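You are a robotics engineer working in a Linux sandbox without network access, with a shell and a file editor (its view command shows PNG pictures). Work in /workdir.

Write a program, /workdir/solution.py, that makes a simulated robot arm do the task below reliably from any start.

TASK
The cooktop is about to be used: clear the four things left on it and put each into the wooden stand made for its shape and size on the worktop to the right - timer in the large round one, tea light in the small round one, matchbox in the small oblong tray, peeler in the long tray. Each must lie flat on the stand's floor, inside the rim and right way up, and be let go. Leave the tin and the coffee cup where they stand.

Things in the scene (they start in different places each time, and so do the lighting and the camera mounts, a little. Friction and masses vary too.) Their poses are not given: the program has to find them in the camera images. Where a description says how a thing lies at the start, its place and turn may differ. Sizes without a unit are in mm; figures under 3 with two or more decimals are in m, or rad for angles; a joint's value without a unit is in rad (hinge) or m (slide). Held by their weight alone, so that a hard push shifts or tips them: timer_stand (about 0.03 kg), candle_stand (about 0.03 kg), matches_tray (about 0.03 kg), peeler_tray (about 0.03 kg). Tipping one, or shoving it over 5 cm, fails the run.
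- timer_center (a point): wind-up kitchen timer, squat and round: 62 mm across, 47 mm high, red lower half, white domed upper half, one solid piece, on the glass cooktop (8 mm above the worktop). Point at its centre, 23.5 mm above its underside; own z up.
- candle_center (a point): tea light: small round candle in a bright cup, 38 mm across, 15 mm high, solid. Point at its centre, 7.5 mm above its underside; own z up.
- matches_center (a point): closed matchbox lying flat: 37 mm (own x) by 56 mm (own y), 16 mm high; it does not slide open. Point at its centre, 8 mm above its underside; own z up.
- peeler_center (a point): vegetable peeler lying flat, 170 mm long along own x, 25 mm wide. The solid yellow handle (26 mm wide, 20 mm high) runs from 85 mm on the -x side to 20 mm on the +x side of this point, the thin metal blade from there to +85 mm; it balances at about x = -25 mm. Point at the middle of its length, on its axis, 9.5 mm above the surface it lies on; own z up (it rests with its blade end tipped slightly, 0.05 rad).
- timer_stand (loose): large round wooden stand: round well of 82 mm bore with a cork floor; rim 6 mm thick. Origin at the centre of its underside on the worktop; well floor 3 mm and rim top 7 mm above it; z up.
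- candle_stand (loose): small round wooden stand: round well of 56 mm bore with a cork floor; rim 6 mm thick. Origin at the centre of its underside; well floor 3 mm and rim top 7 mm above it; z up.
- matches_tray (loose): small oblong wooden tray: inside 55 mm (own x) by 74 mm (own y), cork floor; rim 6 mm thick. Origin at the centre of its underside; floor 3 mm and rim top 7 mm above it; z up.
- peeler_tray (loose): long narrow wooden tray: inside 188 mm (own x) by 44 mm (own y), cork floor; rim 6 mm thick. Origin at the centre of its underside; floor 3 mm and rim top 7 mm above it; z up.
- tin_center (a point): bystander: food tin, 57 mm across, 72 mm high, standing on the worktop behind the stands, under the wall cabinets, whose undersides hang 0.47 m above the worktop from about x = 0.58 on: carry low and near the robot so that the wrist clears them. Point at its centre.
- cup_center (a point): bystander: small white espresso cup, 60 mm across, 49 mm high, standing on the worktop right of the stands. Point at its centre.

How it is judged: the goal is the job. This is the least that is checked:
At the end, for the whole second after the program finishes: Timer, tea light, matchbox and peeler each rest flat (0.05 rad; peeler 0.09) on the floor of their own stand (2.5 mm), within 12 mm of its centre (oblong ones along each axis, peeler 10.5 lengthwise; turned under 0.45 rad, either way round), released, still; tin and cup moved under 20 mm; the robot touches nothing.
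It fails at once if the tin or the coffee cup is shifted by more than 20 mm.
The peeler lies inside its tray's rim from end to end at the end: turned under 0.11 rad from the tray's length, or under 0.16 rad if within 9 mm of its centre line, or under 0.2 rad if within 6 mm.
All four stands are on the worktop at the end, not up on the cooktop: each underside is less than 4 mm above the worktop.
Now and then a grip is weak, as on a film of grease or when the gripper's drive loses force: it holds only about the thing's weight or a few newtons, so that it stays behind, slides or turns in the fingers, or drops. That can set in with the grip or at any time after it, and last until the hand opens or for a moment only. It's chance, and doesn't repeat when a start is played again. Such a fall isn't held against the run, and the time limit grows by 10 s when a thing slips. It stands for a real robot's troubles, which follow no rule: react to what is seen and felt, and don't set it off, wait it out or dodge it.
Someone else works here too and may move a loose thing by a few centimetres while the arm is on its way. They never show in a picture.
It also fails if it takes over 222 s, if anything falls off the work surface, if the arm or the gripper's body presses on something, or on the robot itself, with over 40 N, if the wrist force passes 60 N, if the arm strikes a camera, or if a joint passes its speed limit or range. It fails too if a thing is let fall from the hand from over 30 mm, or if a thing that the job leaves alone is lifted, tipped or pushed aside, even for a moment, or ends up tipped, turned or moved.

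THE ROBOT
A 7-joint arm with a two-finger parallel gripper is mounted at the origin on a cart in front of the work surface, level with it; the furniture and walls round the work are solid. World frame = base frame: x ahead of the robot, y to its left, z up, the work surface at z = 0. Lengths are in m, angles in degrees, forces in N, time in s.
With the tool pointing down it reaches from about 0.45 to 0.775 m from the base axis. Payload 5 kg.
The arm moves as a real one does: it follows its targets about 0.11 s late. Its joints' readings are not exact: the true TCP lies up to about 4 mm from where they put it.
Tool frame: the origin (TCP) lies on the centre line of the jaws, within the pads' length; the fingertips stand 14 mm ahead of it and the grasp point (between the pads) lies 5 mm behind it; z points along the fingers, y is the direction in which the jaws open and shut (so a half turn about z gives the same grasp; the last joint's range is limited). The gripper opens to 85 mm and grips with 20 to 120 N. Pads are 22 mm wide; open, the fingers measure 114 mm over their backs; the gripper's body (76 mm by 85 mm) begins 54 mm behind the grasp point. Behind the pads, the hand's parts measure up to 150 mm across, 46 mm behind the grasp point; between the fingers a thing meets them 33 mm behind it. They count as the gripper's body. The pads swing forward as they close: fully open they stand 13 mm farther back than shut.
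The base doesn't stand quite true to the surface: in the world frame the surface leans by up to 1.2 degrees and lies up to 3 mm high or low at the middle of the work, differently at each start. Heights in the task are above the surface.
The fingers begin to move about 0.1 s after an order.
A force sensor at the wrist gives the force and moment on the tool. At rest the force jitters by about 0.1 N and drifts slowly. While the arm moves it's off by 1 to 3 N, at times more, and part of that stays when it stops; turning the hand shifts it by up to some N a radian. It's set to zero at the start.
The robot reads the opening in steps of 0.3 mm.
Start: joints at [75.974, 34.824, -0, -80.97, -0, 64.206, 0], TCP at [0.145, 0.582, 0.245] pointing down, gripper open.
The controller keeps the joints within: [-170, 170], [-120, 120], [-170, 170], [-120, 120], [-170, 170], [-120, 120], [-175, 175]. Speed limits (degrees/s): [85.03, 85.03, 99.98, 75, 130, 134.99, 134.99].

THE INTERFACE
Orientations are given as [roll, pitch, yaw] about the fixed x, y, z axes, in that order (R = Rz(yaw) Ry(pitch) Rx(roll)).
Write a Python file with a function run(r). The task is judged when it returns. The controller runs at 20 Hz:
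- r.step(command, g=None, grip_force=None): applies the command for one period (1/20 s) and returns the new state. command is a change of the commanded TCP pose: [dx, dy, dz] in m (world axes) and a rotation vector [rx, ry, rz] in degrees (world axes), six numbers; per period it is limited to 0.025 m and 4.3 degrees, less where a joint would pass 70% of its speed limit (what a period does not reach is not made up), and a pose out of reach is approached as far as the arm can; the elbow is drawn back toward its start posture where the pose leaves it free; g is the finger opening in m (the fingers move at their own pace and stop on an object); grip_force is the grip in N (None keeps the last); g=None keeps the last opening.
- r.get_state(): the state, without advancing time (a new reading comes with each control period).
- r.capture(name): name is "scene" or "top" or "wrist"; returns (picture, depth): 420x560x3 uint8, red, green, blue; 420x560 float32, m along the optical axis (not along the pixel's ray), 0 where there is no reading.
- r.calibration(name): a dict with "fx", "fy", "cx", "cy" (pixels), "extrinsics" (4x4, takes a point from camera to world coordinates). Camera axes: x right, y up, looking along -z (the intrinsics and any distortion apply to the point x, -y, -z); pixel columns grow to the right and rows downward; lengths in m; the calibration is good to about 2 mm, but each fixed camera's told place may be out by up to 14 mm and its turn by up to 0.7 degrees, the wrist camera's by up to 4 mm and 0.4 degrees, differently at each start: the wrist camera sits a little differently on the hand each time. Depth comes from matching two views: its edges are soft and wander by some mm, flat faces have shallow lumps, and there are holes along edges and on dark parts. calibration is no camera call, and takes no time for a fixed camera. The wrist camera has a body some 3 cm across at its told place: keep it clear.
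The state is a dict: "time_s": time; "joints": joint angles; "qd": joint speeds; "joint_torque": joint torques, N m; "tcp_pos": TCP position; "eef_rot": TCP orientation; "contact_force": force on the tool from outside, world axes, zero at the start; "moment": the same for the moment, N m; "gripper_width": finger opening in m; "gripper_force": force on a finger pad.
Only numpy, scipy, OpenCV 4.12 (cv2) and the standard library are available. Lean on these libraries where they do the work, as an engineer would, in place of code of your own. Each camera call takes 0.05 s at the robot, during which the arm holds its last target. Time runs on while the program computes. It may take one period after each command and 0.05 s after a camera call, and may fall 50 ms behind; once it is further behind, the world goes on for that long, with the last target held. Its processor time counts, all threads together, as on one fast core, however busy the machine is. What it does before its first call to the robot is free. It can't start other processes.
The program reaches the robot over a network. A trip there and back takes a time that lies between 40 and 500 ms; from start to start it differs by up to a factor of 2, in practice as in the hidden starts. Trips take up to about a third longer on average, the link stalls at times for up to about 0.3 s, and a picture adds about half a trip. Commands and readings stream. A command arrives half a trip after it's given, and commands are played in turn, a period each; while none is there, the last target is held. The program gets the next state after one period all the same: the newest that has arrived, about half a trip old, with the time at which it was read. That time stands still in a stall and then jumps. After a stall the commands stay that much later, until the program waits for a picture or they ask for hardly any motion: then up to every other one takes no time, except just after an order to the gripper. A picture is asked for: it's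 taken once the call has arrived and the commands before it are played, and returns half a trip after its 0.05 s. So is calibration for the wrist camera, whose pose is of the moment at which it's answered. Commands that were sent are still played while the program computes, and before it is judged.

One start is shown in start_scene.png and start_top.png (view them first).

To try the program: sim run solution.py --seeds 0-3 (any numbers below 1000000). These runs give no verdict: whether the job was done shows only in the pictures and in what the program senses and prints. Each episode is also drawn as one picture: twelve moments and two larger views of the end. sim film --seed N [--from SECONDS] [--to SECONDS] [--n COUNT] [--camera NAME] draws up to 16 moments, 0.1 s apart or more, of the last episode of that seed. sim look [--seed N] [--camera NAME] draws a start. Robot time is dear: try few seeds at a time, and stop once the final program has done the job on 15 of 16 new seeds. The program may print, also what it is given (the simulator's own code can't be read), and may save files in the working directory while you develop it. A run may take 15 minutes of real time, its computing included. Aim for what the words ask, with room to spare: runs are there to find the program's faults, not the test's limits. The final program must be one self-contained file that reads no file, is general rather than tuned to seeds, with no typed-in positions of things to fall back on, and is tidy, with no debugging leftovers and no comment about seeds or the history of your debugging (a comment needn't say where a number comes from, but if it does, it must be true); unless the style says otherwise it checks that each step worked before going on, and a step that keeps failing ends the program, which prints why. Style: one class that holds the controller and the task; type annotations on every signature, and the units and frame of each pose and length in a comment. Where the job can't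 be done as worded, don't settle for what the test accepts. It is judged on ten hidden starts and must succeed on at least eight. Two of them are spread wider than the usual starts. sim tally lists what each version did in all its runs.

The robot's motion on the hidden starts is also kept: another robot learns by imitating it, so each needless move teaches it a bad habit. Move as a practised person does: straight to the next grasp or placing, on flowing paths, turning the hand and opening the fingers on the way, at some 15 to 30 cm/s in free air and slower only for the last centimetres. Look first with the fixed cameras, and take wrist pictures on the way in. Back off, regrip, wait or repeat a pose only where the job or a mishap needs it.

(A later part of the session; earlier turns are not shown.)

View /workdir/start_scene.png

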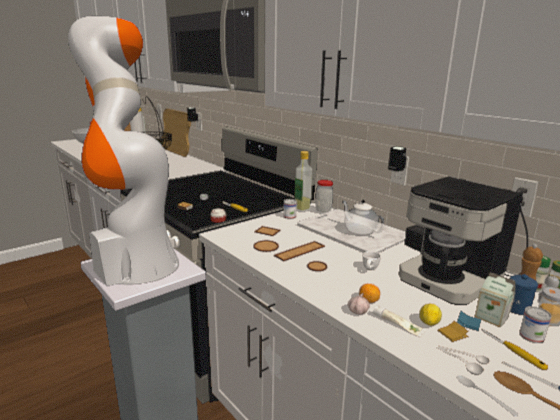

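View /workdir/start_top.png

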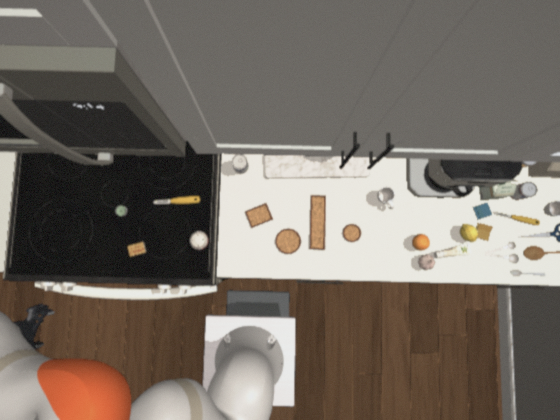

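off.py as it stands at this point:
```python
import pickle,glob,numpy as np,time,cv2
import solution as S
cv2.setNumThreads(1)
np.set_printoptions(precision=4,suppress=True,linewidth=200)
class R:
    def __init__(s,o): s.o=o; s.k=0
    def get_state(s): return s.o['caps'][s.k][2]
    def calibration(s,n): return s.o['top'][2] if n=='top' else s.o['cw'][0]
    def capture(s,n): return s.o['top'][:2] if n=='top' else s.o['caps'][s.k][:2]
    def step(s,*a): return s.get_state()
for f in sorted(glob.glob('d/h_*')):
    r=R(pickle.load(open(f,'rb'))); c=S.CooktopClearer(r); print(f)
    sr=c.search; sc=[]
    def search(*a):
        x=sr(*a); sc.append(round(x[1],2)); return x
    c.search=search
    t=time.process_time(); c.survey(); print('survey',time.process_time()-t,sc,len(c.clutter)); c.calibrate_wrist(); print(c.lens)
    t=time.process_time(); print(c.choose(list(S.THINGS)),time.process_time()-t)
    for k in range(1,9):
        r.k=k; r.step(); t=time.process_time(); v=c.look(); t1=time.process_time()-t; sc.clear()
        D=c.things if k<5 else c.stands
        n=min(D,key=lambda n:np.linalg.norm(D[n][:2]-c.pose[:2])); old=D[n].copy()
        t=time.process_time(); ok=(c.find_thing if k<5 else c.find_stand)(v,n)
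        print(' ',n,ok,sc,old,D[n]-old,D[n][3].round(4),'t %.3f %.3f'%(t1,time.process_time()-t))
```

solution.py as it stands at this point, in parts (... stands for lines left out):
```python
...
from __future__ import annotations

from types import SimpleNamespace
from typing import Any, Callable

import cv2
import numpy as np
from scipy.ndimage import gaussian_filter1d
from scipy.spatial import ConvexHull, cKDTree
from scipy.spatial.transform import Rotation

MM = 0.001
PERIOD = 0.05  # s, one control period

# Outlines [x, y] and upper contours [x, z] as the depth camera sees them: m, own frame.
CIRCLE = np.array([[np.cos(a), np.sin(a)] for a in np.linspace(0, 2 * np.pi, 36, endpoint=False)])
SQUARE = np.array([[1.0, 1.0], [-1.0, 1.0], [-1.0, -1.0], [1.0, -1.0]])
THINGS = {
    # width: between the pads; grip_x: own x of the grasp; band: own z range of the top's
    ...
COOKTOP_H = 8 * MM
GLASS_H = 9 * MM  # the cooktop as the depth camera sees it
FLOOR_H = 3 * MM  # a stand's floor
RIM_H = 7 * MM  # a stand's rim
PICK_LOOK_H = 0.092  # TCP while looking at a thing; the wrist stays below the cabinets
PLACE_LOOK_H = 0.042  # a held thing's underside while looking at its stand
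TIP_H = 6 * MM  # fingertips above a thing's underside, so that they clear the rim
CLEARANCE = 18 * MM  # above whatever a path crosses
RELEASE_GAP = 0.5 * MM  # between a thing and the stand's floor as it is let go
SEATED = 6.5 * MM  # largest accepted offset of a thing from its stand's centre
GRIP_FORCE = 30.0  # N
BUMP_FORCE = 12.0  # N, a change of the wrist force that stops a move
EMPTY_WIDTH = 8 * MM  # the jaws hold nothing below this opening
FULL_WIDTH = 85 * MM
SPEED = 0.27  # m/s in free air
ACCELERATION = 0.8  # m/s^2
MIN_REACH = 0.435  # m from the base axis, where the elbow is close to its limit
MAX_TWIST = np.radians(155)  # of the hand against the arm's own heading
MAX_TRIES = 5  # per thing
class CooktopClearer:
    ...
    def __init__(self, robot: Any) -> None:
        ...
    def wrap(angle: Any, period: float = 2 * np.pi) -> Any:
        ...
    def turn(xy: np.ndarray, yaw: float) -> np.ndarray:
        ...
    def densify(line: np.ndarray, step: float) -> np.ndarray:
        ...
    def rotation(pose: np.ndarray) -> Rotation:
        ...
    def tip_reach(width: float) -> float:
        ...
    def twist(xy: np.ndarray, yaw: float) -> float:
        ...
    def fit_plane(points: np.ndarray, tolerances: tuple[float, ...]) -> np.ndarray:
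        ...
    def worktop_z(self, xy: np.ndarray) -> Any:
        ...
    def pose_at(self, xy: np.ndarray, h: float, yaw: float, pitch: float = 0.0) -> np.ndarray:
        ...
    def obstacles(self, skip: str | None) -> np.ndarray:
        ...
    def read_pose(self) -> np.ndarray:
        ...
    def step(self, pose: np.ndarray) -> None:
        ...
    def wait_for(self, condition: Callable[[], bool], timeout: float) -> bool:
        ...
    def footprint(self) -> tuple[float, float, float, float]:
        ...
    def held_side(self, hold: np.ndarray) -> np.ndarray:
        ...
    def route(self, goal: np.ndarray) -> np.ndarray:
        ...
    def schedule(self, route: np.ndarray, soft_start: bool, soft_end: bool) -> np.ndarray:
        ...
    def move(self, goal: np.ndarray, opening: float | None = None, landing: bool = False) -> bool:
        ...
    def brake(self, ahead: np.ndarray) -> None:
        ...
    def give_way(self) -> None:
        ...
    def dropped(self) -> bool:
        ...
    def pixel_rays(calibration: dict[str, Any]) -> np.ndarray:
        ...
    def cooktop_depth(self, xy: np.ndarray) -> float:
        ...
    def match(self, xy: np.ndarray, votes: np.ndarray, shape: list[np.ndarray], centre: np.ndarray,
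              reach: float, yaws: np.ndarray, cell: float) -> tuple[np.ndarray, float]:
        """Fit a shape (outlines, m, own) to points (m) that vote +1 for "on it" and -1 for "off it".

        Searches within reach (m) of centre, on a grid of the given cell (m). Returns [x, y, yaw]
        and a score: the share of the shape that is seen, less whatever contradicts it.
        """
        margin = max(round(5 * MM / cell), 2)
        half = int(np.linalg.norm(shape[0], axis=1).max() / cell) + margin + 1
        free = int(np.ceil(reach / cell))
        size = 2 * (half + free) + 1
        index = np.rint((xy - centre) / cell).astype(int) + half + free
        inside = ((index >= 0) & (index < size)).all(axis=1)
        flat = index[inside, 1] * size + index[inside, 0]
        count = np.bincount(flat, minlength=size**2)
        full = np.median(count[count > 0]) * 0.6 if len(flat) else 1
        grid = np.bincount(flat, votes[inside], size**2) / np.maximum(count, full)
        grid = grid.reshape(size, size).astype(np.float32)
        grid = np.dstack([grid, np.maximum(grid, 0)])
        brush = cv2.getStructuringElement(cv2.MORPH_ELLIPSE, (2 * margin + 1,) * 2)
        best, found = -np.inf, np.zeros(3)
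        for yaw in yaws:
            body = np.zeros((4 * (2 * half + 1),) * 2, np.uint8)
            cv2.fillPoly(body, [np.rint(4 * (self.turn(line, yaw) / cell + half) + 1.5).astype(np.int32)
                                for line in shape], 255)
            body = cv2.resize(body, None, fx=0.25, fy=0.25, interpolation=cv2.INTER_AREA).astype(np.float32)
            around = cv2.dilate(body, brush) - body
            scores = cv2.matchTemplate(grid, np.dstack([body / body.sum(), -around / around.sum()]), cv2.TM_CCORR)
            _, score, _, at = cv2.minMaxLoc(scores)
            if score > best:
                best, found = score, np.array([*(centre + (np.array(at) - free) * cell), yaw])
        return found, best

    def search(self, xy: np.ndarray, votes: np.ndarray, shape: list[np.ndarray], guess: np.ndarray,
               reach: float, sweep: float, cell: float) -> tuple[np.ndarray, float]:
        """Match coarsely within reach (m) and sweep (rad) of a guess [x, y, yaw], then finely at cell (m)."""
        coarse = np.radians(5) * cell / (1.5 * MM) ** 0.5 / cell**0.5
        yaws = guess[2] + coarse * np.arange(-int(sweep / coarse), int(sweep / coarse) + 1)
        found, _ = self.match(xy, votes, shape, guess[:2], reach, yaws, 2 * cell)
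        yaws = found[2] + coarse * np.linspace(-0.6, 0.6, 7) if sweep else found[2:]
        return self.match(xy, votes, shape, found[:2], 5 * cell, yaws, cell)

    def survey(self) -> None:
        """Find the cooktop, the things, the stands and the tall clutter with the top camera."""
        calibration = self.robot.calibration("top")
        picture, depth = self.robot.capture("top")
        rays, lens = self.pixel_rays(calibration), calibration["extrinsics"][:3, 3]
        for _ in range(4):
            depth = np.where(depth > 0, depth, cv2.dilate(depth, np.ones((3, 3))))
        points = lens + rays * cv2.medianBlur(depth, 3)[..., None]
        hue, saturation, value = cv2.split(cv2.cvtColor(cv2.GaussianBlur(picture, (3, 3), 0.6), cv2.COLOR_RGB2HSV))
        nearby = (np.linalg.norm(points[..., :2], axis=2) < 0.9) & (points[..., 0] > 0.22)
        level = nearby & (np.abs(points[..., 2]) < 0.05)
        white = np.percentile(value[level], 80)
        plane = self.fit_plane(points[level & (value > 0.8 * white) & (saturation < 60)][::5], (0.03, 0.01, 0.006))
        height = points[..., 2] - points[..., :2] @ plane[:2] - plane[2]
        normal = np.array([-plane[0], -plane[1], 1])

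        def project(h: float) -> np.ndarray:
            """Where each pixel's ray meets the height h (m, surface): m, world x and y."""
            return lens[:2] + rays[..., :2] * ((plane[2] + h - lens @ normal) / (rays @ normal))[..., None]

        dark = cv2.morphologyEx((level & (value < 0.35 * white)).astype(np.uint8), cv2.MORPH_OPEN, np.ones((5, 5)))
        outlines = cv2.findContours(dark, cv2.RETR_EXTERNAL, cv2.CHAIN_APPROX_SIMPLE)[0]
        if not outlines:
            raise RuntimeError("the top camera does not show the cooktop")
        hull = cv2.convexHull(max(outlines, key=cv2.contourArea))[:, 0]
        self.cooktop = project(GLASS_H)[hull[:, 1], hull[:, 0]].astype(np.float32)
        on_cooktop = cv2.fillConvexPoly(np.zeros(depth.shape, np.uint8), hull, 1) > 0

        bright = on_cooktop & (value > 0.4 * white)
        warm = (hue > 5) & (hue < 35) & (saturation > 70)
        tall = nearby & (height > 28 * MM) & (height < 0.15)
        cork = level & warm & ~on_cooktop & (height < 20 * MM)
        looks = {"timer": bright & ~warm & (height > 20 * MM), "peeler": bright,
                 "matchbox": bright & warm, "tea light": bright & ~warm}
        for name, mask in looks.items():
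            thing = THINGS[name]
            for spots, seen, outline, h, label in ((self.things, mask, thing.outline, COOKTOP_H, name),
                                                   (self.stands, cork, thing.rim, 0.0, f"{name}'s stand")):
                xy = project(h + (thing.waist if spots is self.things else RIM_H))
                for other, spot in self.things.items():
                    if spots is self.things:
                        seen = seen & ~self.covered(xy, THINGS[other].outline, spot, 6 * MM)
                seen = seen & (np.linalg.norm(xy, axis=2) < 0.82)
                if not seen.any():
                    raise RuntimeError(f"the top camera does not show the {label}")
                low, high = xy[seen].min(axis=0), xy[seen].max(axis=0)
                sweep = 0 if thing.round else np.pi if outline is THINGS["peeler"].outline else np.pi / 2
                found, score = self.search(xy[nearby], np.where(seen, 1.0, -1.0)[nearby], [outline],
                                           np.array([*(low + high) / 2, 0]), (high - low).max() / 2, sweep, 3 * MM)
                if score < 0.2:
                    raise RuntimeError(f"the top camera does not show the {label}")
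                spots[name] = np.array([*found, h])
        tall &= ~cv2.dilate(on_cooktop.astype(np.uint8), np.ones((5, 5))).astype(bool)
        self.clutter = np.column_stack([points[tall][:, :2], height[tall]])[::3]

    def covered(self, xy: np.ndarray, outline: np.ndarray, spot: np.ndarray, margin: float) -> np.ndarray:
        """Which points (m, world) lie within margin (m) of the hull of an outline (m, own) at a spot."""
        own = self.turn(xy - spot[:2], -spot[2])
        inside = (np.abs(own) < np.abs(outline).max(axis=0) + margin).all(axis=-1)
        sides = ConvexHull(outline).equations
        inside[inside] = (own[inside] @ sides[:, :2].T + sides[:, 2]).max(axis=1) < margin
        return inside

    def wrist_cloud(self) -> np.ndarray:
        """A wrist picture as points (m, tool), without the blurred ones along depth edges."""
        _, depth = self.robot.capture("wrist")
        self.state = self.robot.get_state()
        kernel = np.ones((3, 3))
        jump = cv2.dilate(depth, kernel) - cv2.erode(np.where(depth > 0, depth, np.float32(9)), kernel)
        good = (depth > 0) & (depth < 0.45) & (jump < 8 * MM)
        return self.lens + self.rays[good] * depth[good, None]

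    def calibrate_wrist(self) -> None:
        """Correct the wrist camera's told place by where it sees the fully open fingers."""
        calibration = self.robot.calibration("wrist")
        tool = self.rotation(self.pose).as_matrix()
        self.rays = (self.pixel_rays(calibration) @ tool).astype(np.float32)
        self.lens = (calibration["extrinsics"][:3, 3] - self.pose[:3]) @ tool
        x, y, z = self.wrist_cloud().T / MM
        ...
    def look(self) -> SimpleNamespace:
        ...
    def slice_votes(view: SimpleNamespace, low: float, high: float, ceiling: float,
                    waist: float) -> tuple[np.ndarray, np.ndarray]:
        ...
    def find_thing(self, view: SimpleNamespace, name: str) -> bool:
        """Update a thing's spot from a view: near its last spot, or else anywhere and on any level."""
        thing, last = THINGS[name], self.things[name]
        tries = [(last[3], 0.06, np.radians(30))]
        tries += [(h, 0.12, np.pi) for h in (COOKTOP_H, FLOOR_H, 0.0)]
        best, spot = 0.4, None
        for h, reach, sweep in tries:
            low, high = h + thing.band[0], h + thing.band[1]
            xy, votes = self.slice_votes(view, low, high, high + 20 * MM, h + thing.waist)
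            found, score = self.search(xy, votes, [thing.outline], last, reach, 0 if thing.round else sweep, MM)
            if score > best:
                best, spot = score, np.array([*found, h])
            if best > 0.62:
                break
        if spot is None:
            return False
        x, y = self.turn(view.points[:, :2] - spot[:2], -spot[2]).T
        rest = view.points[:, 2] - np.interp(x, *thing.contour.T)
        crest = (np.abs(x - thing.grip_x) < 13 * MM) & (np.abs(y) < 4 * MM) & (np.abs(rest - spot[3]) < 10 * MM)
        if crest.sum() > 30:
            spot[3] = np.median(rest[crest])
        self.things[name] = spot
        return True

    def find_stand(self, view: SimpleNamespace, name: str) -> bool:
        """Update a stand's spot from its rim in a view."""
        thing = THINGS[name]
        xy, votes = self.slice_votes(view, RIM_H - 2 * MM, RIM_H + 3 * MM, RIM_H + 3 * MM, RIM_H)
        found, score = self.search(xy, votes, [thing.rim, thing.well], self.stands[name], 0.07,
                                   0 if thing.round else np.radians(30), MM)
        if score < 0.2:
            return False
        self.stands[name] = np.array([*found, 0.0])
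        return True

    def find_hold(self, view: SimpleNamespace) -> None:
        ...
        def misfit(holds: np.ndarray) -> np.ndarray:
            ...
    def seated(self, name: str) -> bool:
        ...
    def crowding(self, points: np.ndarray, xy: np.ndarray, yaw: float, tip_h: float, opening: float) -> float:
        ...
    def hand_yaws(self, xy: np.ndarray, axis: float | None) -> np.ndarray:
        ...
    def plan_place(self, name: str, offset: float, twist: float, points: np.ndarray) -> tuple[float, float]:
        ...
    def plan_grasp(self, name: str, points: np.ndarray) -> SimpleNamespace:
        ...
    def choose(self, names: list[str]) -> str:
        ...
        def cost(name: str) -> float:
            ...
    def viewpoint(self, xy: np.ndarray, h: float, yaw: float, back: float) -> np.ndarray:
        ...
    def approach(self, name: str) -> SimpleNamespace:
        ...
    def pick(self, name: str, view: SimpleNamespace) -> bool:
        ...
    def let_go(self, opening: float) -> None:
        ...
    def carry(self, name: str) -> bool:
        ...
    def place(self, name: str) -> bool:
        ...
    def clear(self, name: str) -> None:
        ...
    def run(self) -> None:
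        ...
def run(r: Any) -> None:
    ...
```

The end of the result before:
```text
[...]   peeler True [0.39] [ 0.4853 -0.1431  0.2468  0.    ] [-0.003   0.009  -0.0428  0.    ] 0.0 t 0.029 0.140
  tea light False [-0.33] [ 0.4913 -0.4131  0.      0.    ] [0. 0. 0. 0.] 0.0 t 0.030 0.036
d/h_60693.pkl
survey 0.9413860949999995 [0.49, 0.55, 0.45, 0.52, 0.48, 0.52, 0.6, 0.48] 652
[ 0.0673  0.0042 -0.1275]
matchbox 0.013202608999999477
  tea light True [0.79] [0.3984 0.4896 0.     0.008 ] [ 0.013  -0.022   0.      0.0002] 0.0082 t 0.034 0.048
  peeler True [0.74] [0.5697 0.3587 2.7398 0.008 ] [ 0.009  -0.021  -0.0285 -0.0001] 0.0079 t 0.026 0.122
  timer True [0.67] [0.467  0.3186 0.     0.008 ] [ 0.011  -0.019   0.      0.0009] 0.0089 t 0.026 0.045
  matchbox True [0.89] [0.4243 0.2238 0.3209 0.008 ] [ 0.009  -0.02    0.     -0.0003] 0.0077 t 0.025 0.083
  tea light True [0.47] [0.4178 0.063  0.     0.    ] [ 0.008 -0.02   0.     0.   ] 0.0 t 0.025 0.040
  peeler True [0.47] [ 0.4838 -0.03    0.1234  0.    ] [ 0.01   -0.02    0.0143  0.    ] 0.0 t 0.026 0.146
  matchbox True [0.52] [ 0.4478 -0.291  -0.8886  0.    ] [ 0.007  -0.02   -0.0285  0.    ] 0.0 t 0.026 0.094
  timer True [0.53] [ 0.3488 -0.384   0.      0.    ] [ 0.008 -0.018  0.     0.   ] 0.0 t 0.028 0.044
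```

```bash
cd /workdir; cat > ed.py <<'E'
import re
s=open('solution.py').read()
a=s.index('        bright = on_cooktop & (value'); b=s.index('    def covered(')
s=s[:a]+'''        bright = on_cooktop & (value > 0.4 * white)
        warm = (hue > 5) & (hue < 35) & (saturation > 70)
        xy = project(COOKTOP_H + 12 * MM)
        discs = self.assign_blobs(bright & ~warm, xy, 7, {"timer": (62, 62), "tea light": (38, 38)})
        bars = self.assign_blobs(bright & warm, xy, 3, {"matchbox": (56, 37), "peeler": (102, 24)})
        along, across = self.turn(xy[bright] - bars["peeler"][:2], -bars["peeler"][2]).T
        blade = (np.abs(across) < 8 * MM) & (np.abs(along) > 55 * MM) & (np.abs(along) < 115 * MM)
        blade &= ~np.any([np.linalg.norm(xy[bright] - found[:2], axis=1) < THINGS[name].outline.max() + 8 * MM
                          for name, found in {**discs, "matchbox": bars["matchbox"]}.items()], axis=0)
        bars["peeler"][2] += np.pi * (np.sign(along[blade]).sum() < 0)
        bars["peeler"][:2] += self.turn([33 * MM, 0], bars["peeler"][2])  # from the handle's middle
        self.things = {name: np.array([*found, COOKTOP_H]) for name, found in {**discs, **bars}.items()}

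        cork = level & warm & ~on_cooktop & (height < 20 * MM)
        sizes = {name: tuple(np.ptp(thing.rim, axis=0) / MM) for name, thing in THINGS.items()}
        stands = self.assign_blobs(cork, project(RIM_H), 3, sizes, "'s stand")
        self.stands = {name: np.array([*found, 0.0]) for name, found in stands.items()}

        tall = nearby & ~on_cooktop & (height > 28 * MM) & (height < 0.15)
        tall = cv2.morphologyEx(tall.astype(np.uint8), cv2.MORPH_OPEN, np.ones((2, 2))) > 0
        self.clutter = np.column_stack([points[tall][:, :2], height[tall]])[::3]

    @staticmethod
    def assign_blobs(mask: np.ndarray, xy: np.ndarray, thinnest: int, sizes: dict[str, tuple[float, float]],
                     suffix: str = "") -> dict[str, np.ndarray]:
        """Give each name the blob that best fits its length and width (mm): [x, y, yaw], world.

        xy is each pixel's place (m, world); parts thinner than thinnest (pixels) are ignored.
        """
        outlines = cv2.findContours(mask.astype(np.uint8), cv2.RETR_EXTERNAL, cv2.CHAIN_APPROX_SIMPLE)[0]
        filled = cv2.drawContours(np.zeros(mask.shape, np.uint8), outlines, -1, 1, cv2.FILLED)
        brush = cv2.getStructuringElement(cv2.MORPH_ELLIPSE, (thinnest, thinnest))
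        count, labels = cv2.connectedComponents(cv2.morphologyEx(filled, cv2.MORPH_OPEN, brush))
        found, measured = [], []
        for label in range(1, count):
            centre, (a, b), angle = cv2.minAreaRect((xy[labels == label] / MM).astype(np.float32))
            found.append(np.array([*np.multiply(centre, MM), np.radians(angle + 90 * (b > a))]))
            measured.append([max(a, b) + 3, min(a, b) + 3])  # the outermost pixels count in full
        errors = np.abs(np.log(np.reshape(measured, (1, -1, 2)) / np.array(list(sizes.values()))[:, None])).sum(axis=2)
        chosen = dict(zip(*linear_sum_assignment(errors)))
        for row, name in enumerate(sizes):
            if row not in chosen or errors[row, chosen[row]] > 0.8:
                raise RuntimeError(f"the top camera does not show the {name}{suffix}")
        return {name: found[chosen[row]] for row, name in enumerate(sizes)}

'''+s[b:]
s=s.replace('from scipy.spatial import Conv','from scipy.optimize import linear_sum_assignment\nfrom scipy.spatial import Conv')
a=s.index('    def search('); b=s.index('    def survey(')
s=s[:a]+'''    def search(self, xy: np.ndarray, votes: np.ndarray, shape: list[np.ndarray], guess: np.ndarray,
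               reach: float, sweep: float) -> tuple[np.ndarray, float]:
        """Match coarsely within reach (m) and sweep (rad) of a guess [x, y, yaw], then finely."""
        yaws = guess[2] + np.radians(5) * np.arange(-round(sweep / np.radians(5)), round(sweep / np.radians(5)) + 1)
        found, _ = self.match(xy, votes, shape, guess[:2], reach, yaws, 2 * MM)
        yaws = found[2] + np.radians(np.arange(-3, 4)) if sweep else found[2:]
        return self.match(xy, votes, shape, found[:2], 5 * MM, yaws, MM)

'''+s[b:]
s=s.replace("else sweep, MM)","else sweep)").replace("else np.radians(30), MM)","else np.radians(30))")
s=s.replace("around = cv2.dilate(body, brush) - body","around = cv2.dilate(body, brush) - cv2.dilate(body, np.ones((3, 3)))")
s=s.replace("margin = max(round(5 * MM / cell), 2)","margin = round(6 * MM / cell)")
s=s.replace("RIM_H - 2 * MM, RIM_H + 3","RIM_H - 2.5 * MM, RIM_H + 3")
open('solution.py','w').write(s)
E
python3 ed.py; sed -i 's/^    sr=c.search/    S.linear_sum_assignment=lambda e,f=__import__("scipy.optimize").optimize.linear_sum_assignment:(print(e.round(2).tolist()),f(e))[1]\n    sr=c.search/' off.py; OMP_NUM_THREADS=1 OPENBLAS_NUM_THREADS=1 python3 off.py
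```

```text
d/h_20617.pkl
[[0.08, 1.13], [1.06, 0.2]]
[[0.3, 0.87], [1.08, 0.3]]
[[0.17, 1.28, 0.5, 0.85, 3.14], [0.48, 1.28, 0.27, 0.21, 2.49], [0.26, 1.03, 0.07, 0.43, 2.71], [1.24, 0.04, 1.01, 1.27, 3.37]]
survey 0.12607818699999995 [] 514
[ 0.0684  0.001  -0.1282]
timer 0.010108543999999942
  tea light True [0.89] [0.3835 0.4025 0.0068 0.008 ] [-0.011  -0.005   0.      0.0001] 0.0081 t 0.032 0.052
  matchbox True [0.9] [0.5262 0.2909 0.7643 0.008 ] [-0.011  -0.008  -0.0698 -0.0003] 0.0077 t 0.024 0.085
  timer True [0.62, 0.62, 0.62, 0.32] [0.4313 0.2559 0.7675 0.008 ] [ 0.005  -0.021   0.      0.0004] 0.0084 t 0.030 0.190
  peeler True [0.82] [0.4362 0.1696 3.0271 0.008 ] [-0.01   -0.009   0.0175 -0.0003] 0.0077 t 0.026 0.139
  peeler True [0.57] [0.4449 0.0067 0.1684 0.    ] [-0.011 -0.006  0.     0.   ] 0.0 t 0.032 0.142
  matchbox True [0.56] [ 0.4468 -0.1072  0.9988  0.    ] [-0.011  -0.006   0.0175  0.    ] 0.0 t 0.029 0.096
  timer True [0.53] [ 0.5489 -0.196   1.5395  0.    ] [-0.01  -0.007  0.     0.   ] 0.0 t 0.026 0.038
  tea light True [0.56] [ 0.3859 -0.3547  3.0877  0.    ] [-0.012 -0.007  0.     0.   ] 0.0 t 0.029 0.046
d/h_33168.pkl
[[0.09, 1.0], [1.06, 0.04]]
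[[0.82, 0.39], [0.35, 1.11]]
[[1.31, 0.55, 0.19, 0.9], [1.31, 0.28, 0.46, 0.25], [1.06, 0.13, 0.25, 0.47], [0.11, 1.0, 1.27, 1.27]]
survey 0.10312010300000019 [] 599
[ 0.0646  0.0017 -0.1308]
peeler 0.010138780999999764
  tea light True [0.93] [0.342  0.3525 0.7694 0.008 ] [ 0.006  -0.008   0.      0.0002] 0.0082 t 0.029 0.042
  matchbox True [0.93] [0.4878 0.3418 1.3686 0.008 ] [ 0.008  -0.007   0.     -0.0004] 0.0076 t 0.039 0.087
  timer True [0.75] [0.4025 0.2909 3.1326 0.008 ] [ 0.008  -0.011   0.      0.0007] 0.0087 t 0.024 0.046
  peeler True [0.83] [0.5364 0.2303 0.3634 0.008 ] [ 0.009  -0.006   0.0175 -0.0003] 0.0077 t 0.022 0.115
  peeler True [0.6] [0.4725 0.043  0.0298 0.    ] [ 0.009  -0.007   0.0175  0.    ] 0.0 t 0.028 0.132
  timer True [0.58] [ 0.4463 -0.1107  1.5309  0.    ] [ 0.009 -0.009  0.     0.   ] 0.0 t 0.022 0.034
  matchbox True [0.65] [ 0.5086 -0.2329  1.1713  0.    ] [ 0.012  -0.008   0.0175  0.    ] 0.0 t 0.025 0.093
  tea light True [0.62] [ 0.3502 -0.3434  1.5075  0.    ] [ 0.01  -0.011  0.     0.   ] 0.0 t 0.029 0.032
d/h_38637.pkl
[[1.14, 0.08], [0.16, 1.06]]
[[0.3, 0.86], [1.08, 0.31]]
[[1.31, 0.96, 0.54, 0.19], [1.31, 0.31, 0.29, 0.46], [1.06, 0.53, 0.11, 0.24], [0.1, 1.27, 0.98, 1.27]]
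survey 0.09172944999999988 [] 465
[ 0.0653  0.0013 -0.1263]
timer 0.011043229999999848
  tea light True [0.94] [0.4776 0.4633 0.7913 0.008 ] [0.003  0.01   0.     0.0001] 0.0081 t 0.028 0.050
  matchbox True [0.92] [0.541  0.4042 1.7008 0.008 ] [ 0.003   0.01    0.     -0.0003] 0.0077 t 0.034 0.084
  timer True [0.67] [0.4385 0.3059 1.5584 0.008 ] [-0.012   0.028   0.      0.0006] 0.0086 t 0.024 0.043
  peeler True [0.85] [0.4542 0.171  2.8235 0.008 ] [ 0.002   0.01    0.     -0.0004] 0.0076 t 0.028 0.114
  timer True [0.63] [0.4433 0.0357 0.7742 0.    ] [0.    0.009 0.    0.   ] 0.0 t 0.024 0.036
  tea light True [0.56] [ 0.5303 -0.0344  3.1287  0.    ] [0.001 0.008 0.    0.   ] 0.0 t 0.025 0.032
  peeler True [0.5] [ 0.4827 -0.1427  0.218   0.    ] [0.    0.008 0.    0.   ] 0.0 t 0.026 0.152
  matchbox True [0.63] [ 0.4902 -0.4025  1.8553  0.    ] [-0.002  0.008  0.     0.   ] 0.0 t 0.030 0.102
d/h_60693.pkl
[[0.12, 0.98], [1.1, 0.03]]
[[0.88, 0.32], [0.35, 1.08]]
[[1.29, 0.46, 3.67, 0.85, 4.9, 0.1], [1.29, 0.26, 3.02, 0.2, 4.25, 0.55], [1.04, 0.03, 3.24, 0.42, 4.47, 0.33], [0.03, 1.01, 3.91, 1.27, 5.13, 1.26]]
survey 0.0843581379999998 [] 635
[ 0.0673  0.0042 -0.1275]
matchbox 0.008970381999999777
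  tea light True [0.91] [0.4    0.4893 1.096  0.008 ] [ 0.011  -0.021   0.      0.0002] 0.0082 t 0.028 0.049
  peeler True [0.75] [0.5674 0.3598 2.6867 0.008 ] [ 0.011  -0.022   0.0175 -0.0001] 0.0079 t 0.027 0.131
  timer True [0.67] [0.4682 0.3248 0.0041 0.008 ] [ 0.01   -0.026   0.      0.0009] 0.0089 t 0.024 0.046
  matchbox True [0.92] [0.4241 0.225  0.3203 0.008 ] [ 0.009  -0.022   0.     -0.0003] 0.0077 t 0.024 0.084
  tea light True [0.6] [0.4153 0.0637 0.7713 0.    ] [ 0.01 -0.02  0.    0.  ] 0.0 t 0.035 0.043
  peeler True [0.57] [ 0.4842 -0.0296  0.1361  0.    ] [ 0.009 -0.021  0.     0.   ] 0.0 t 0.033 0.158
  matchbox True [0.61] [ 0.4469 -0.2911  2.2296  0.    ] [ 0.008  -0.02   -0.0175  0.    ] 0.0 t 0.027 0.088
  timer True [0.63] [ 0.3514 -0.3814  1.5515  0.    ] [ 0.006 -0.021  0.     0.   ] 0.0 t 0.024 0.045
```

```bash
cd /workdir; sed 's/^        chosen = dict(zip.*/&; print([(n,np.round(measured[chosen[i]]).tolist()) for i,n in enumerate(sizes)])/' solution.py > /tmp/solution.py; sed '/linear_sum/d' off.py > /tmp/off.py; python3 /tmp/off.py | grep "^\[("
cat > mk.py <<'E'
# builds dev.py: the solution plus logging and an independent end view
s=open('solution.py').read()
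s+='''

import pickle as _p
class _Rec:
    def __init__(s,r): s.r=r; s.caps=[]; s.st=[]; s.cal={}; s.s0=r.get_state()
    def step(s,c,g=None,f=None):
        st=s.r.step(c,g,f); s.st.append((np.array(c),g,st)); return st
    def get_state(s): return s.r.get_state()
    def calibration(s,n): s.cal[n]=s.r.calibration(n); return s.cal[n]
    def capture(s,n):
        x=s.r.capture(n); s.caps.append((n,*x,s.r.get_state())); return x
def run(r):
    cv2.setNumThreads(1); np.set_printoptions(precision=1,suppress=True,linewidth=200)
    R=_Rec(r); c=CooktopClearer(R); sc=[]
    def wrap(n,after):
        f=getattr(c,n)
        def g(*a,**k):
            x=f(*a,**k); after(x,*a); return x
        setattr(c,n,g)
    U=np.array([1e3,1e3,57.3,1e3]); T=lambda:'%5.1f #%d'%(c.state['time_s'],len(R.caps)-1)
    def ft(x,v,n): print(T(),'thing',n,x,c.things[n]*U,sc); sc.clear()
    def fs(x,v,n): print(T(),'stand',n,x,c.stands[n]*U,sc); sc.clear()
    wrap('search',lambda x,*a:sc.append(round(x[1],2))); wrap('find_thing',ft); wrap('find_stand',fs)
    wrap('find_hold',lambda x,v:print(T(),'hold',c.hold*[1e3,1e3,57.3],'w %.1f f %.1f'%(c.state['gripper_width']*1e3,c.state['gripper_force'])))
    wrap('seated',lambda x,n:print(T(),'SEATED',n,x,(c.things[n]-c.stands[n])*U))
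    wrap('pick',lambda x,n,v:print(T(),'pick',x,c.pose[[0,1,5,2]]*U,c.hold*[1e3,1e3,57.3]))
    try: c.run()
    finally:
        R.capture('top')
        k=int(abs(R.cal['top']['extrinsics'][0][3])*1e7)%100000; print('log',k)
        _p.dump(dict(caps=R.caps,st=R.st,cal=R.cal,s0=R.s0),open(f'/workdir/d/r_{k}.pkl','wb'))
'''
open('dev.py','w').write(s)
E
```

```text
[('timer', [65.0, 64.0]), ('tea light', [39.0, 32.0])]
[('matchbox', [63.0, 44.0]), ('peeler', [109.0, 30.0])]
[('timer', [88.0, 85.0]), ('tea light', [61.0, 61.0]), ('matchbox', [84.0, 64.0]), ('peeler', [196.0, 55.0])]
[('timer', [67.0, 63.0]), ('tea light', [38.0, 37.0])]
[('matchbox', [65.0, 47.0]), ('peeler', [110.0, 32.0])]
[('timer', [86.0, 86.0]), ('tea light', [60.0, 60.0]), ('matchbox', [82.0, 62.0]), ('peeler', [193.0, 52.0])]
[('timer', [65.0, 64.0]), ('tea light', [37.0, 33.0])]
[('matchbox', [64.0, 44.0]), ('peeler', [109.0, 31.0])]
[('timer', [86.0, 85.0]), ('tea light', [58.0, 58.0]), ('matchbox', [83.0, 62.0]), ('peeler', [194.0, 52.0])]
[('timer', [68.0, 64.0]), ('tea light', [39.0, 37.0])]
[('matchbox', [64.0, 44.0]), ('peeler', [112.0, 31.0])]
[('timer', [90.0, 89.0]), ('tea light', [62.0, 61.0]), ('matchbox', [85.0, 66.0]), ('peeler', [199.0, 55.0])]
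```

```bash
cd /workdir; cat > ed.py <<'E'
s=open('solution.py').read()
s=s.replace('xy, 7, {"timer"','xy, 7, 0, {"timer"').replace('xy, 3, {"matchbox"','xy, 3, 4, {"matchbox"').replace("project(RIM_H), 3, sizes","project(RIM_H), 3, -8, sizes")
s=s.replace('''thinnest: int, sizes: dict[str, tuple[float, float]],
                     suffix''','''thinnest: int, swell: float,
                     sizes: dict[str, tuple[float, float]], suffix''')
s=s.replace('''pixels) are ignored.
''','''pixels) are ignored;
        swell (mm) is how much larger than life the picture's blur makes these blobs.
''')
s=s.replace("measured.append([max(a, b) + 3, min(a, b) + 3])  # the outermost pixels count in full","measured.append(np.maximum([max(a, b) - swell, min(a, b) - swell], 1))")
open('solution.py','w').write(s)
E
python3 ed.py; python3 off.py | grep '^\[\['; python3 mk.py; sim run dev.py --seeds 1-2
```

```text
[[0.02, 1.31], [0.96, 0.33]]
[[0.01, 1.07], [1.02, 0.03]]
[[0.05, 1.22, 0.36, 0.7, 2.66], [0.59, 1.22, 0.28, 0.05, 2.01], [0.37, 0.97, 0.06, 0.27, 2.23], [1.24, 0.07, 1.02, 1.27, 2.9]]
[[0.06, 1.17], [0.97, 0.19]]
[[1.01, 0.11], [0.04, 1.06]]
[[1.24, 0.42, 0.07, 0.74], [1.24, 0.26, 0.57, 0.09], [0.99, 0.01, 0.35, 0.31], [0.03, 1.01, 1.27, 1.27]]
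[[1.32, 0.01], [0.34, 0.97]]
[[0.01, 1.05], [1.03, 0.02]]
[[1.24, 0.8, 0.4, 0.08], [1.24, 0.15, 0.27, 0.57], [0.99, 0.37, 0.02, 0.35], [0.03, 1.27, 1.0, 1.27]]
[[0.06, 1.15], [1.0, 0.17]]
[[1.08, 0.03], [0.04, 1.03]]
[[1.23, 0.33, 3.07, 0.69, 3.94, 0.01], [1.23, 0.32, 2.42, 0.04, 3.29, 0.65], [0.98, 0.1, 2.64, 0.26, 3.51, 0.43], [0.08, 1.03, 3.31, 1.27, 4.17, 1.26]]
seed 1: ran (50.02 s, 0.82 s of it while the program computed)
  peaks (forces smoothed over 0.04 s; joint_speed as a share of its limit): {'wrist_N': 11.71, 'joint_speed': 0.56}
  printed:
      4.8 #2 thing matchbox True [434.1 204.   18.4   7.8] [0.95]
      6.5 #2 pick True [434.1 204.   18.4  27.4] [  0.  -18.8   0. ]
    the matchbox slipped out of the fingers
    the matchbox is not in its stand yet
      9.5 #3 thing matchbox True [434.3 200.2  18.4   7.4] [0.94]
     11.2 #3 pick True [434.3 200.2  18.4  27.6] [  0.  -18.8   0. ]
     14.3 #4 hold [  0.  -18.8   0. ] w 37.6 f 30.2
     14.3 #4 stand matchbox True [ 455.9 -311.1  126.8    0. ] [0.53]
     16.2 #5 stand matchbox True [ 454.9 -311.1  127.8    0. ] [0.5]
     16.2 #5 thing matchbox True [ 455.9 -311.1  -52.3    2.5] [0.94]
     16.2 #5 SEATED matchbox True [   1.     0.  -180.     2.5]
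    the matchbox is in its stand
     19.9 #6 thing timer True [478.2 299.8   0.2   8.8] [0.81]
     21.6 #6 pick True [478.2 299.8  14.1  23.3] [  0.  -14.2   0. ]
     25.4 #7 hold [  0.  -14.2   0. ] w 60.3 f 32.7
     25.4 #7 stand timer True [ 358.4 -402.4   88.9    0. ] [0.53]
     27.2 #8 stand timer True [ 358.4 -402.4   88.9    0. ] [0.33]
     27.2 #8 thing timer True [ 358.4 -402.4  -68.6    3.6] [0.66]
     27.2 #8 SEATED timer True [   0.     0.  -157.5    3.6]
    the timer is in its stand
     32.1 #9 thing tea light True [411.  468.3  62.8   8.4] [0.95]
     33.7 #9 pick True [411.  468.3  29.3  28.4] [  0.  -18.6   0. ]
     36.4 #10 hold [  0.  -18.6   0. ] w 36.2 f 30.0
     36.4 #10 stand tea light True [425.3  43.7  44.2   0. ] [0.56]
     38.2 #11 stand tea light True [426.3  43.7  44.2   0. ] [0.52]
     38.2 #11 thing tea light True [425.3  43.7 -16.5   2.8] [0.95]
     38.2 #11 SEATED tea light True [ -1.    0.  -60.7   2.8]
    the tea light is in its stand
     40.9 #12 thing peeler True [578.4 338.8 156.    7.9] [0.86]
     42.6 #12 pick True [601.2 328.6 -24.1  26.6] [-25.  -19.8   0. ]
     45.2 #13 hold [-25.  -19.8   0. ] w 24.1 f 29.8
     45.2 #13 stand peeler True [493.2 -49.6   7.8   0. ] [0.31]
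     47.1 #14 stand peeler True [493.2 -50.6   8.8   0. ] [0.3]
     47.1 #14 thing peeler True [493.2 -49.6 187.8   2.7] [0.66]
     47.1 #14 SEATED peeler True [  0.    1.  179.    2.7]
    the peeler is in its stand
    log 60693
seed 2: ran (44.03 s, 0.68 s of it while the program computed)
  peaks (forces smoothed over 0.04 s; joint_speed as a share of its limit): {'wrist_N': 16.59, 'joint_speed': 0.45}; upsets: ['timer was moved 19 mm at 3.6 s']
  printed:
      4.5 #2 thing timer True [437.3 234.9  44.    8.6] [0.8]
      6.4 #2 pick True [437.3 234.9  41.5  26.7] [  0.  -14.2   0. ]
      9.4 #3 hold [  0.  -14.2   0. ] w 60.8 f 32.7
      9.4 #3 stand timer True [ 537.9 -203.    88.2    0. ] [0.38]
     11.3 #4 stand timer True [ 537.9 -203.    88.2    0. ] [0.34]
     11.3 #4 thing timer True [ 537.9 -203.    -8.5    3.3] [0.68]
     11.3 #4 SEATED timer True [  0.    0.  -96.7   3.3]
    the timer is in its stand
     15.1 #5 thing tea light True [372.5 398.5   0.4   8.1] [0.95]
     16.9 #5 pick True [372.5 398.5  61.   32.6] [  0.  -18.6   0. ]
     21.2 #6 hold [  0.  -18.6   0. ] w 35.6 f 32.1
     21.2 #6 stand tea light True [ 373.9 -361.7  176.9    0. ] [0.41]
     23.0 #7 stand tea light True [ 373.9 -361.7  176.9    0. ] [0.48]
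     23.0 #7 thing tea light True [ 373.9 -361.7  -31.1    2.9] [0.95]
     23.0 #7 SEATED tea light True [   0.     0.  -208.     2.9]
    the tea light is in its stand
     26.4 #8 thing peeler True [425.2 162.6 175.5   9.9] [0.83]
     28.1 #8 pick True [450.1 160.6  -4.6  30.4] [-25.  -19.8   0. ]
     29.9 #9 hold [-25.  -19.8   0. ] w 24.1 f 29.5
     29.9 #9 stand peeler True [433.9   1.7   9.6   0. ] [0.21]
     32.0 #10 stand peeler True [433.9   0.7  10.6   0. ] [0.3]
     32.0 #10 thing peeler True [434.9   1.7 189.7   2.5] [0.68]
     32.0 #10 SEATED peeler True [  1.    1.  179.    2.5]
    the peeler is in its stand
     34.6 #11 thing matchbox True [514.2 283.9  38.8   7.7] [0.91]
     36.4 #11 pick True [514.2 283.9  38.8  31.4] [  0.  -18.8   0. ]
     39.4 #12 hold [  0.  -18.8   0. ] w 37.6 f 30.0
     39.4 #12 stand matchbox True [ 434.8 -113.2   57.2    0. ] [0.36]
     41.1 #13 stand matchbox True [ 435.8 -112.2   58.2    0. ] [0.47]
     41.1 #13 thing matchbox True [ 434.8 -113.2   58.2    2.6] [0.94]
     41.1 #13 SEATED matchbox True [-1.  -1.   0.   2.6]
    the matchbox is in its stand
    log 20617
seed 1 drawn, picture: /workdir/pics/film_10_1.png
seed 2 drawn, picture: /workdir/pics/film_10_2.png
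2 run
```

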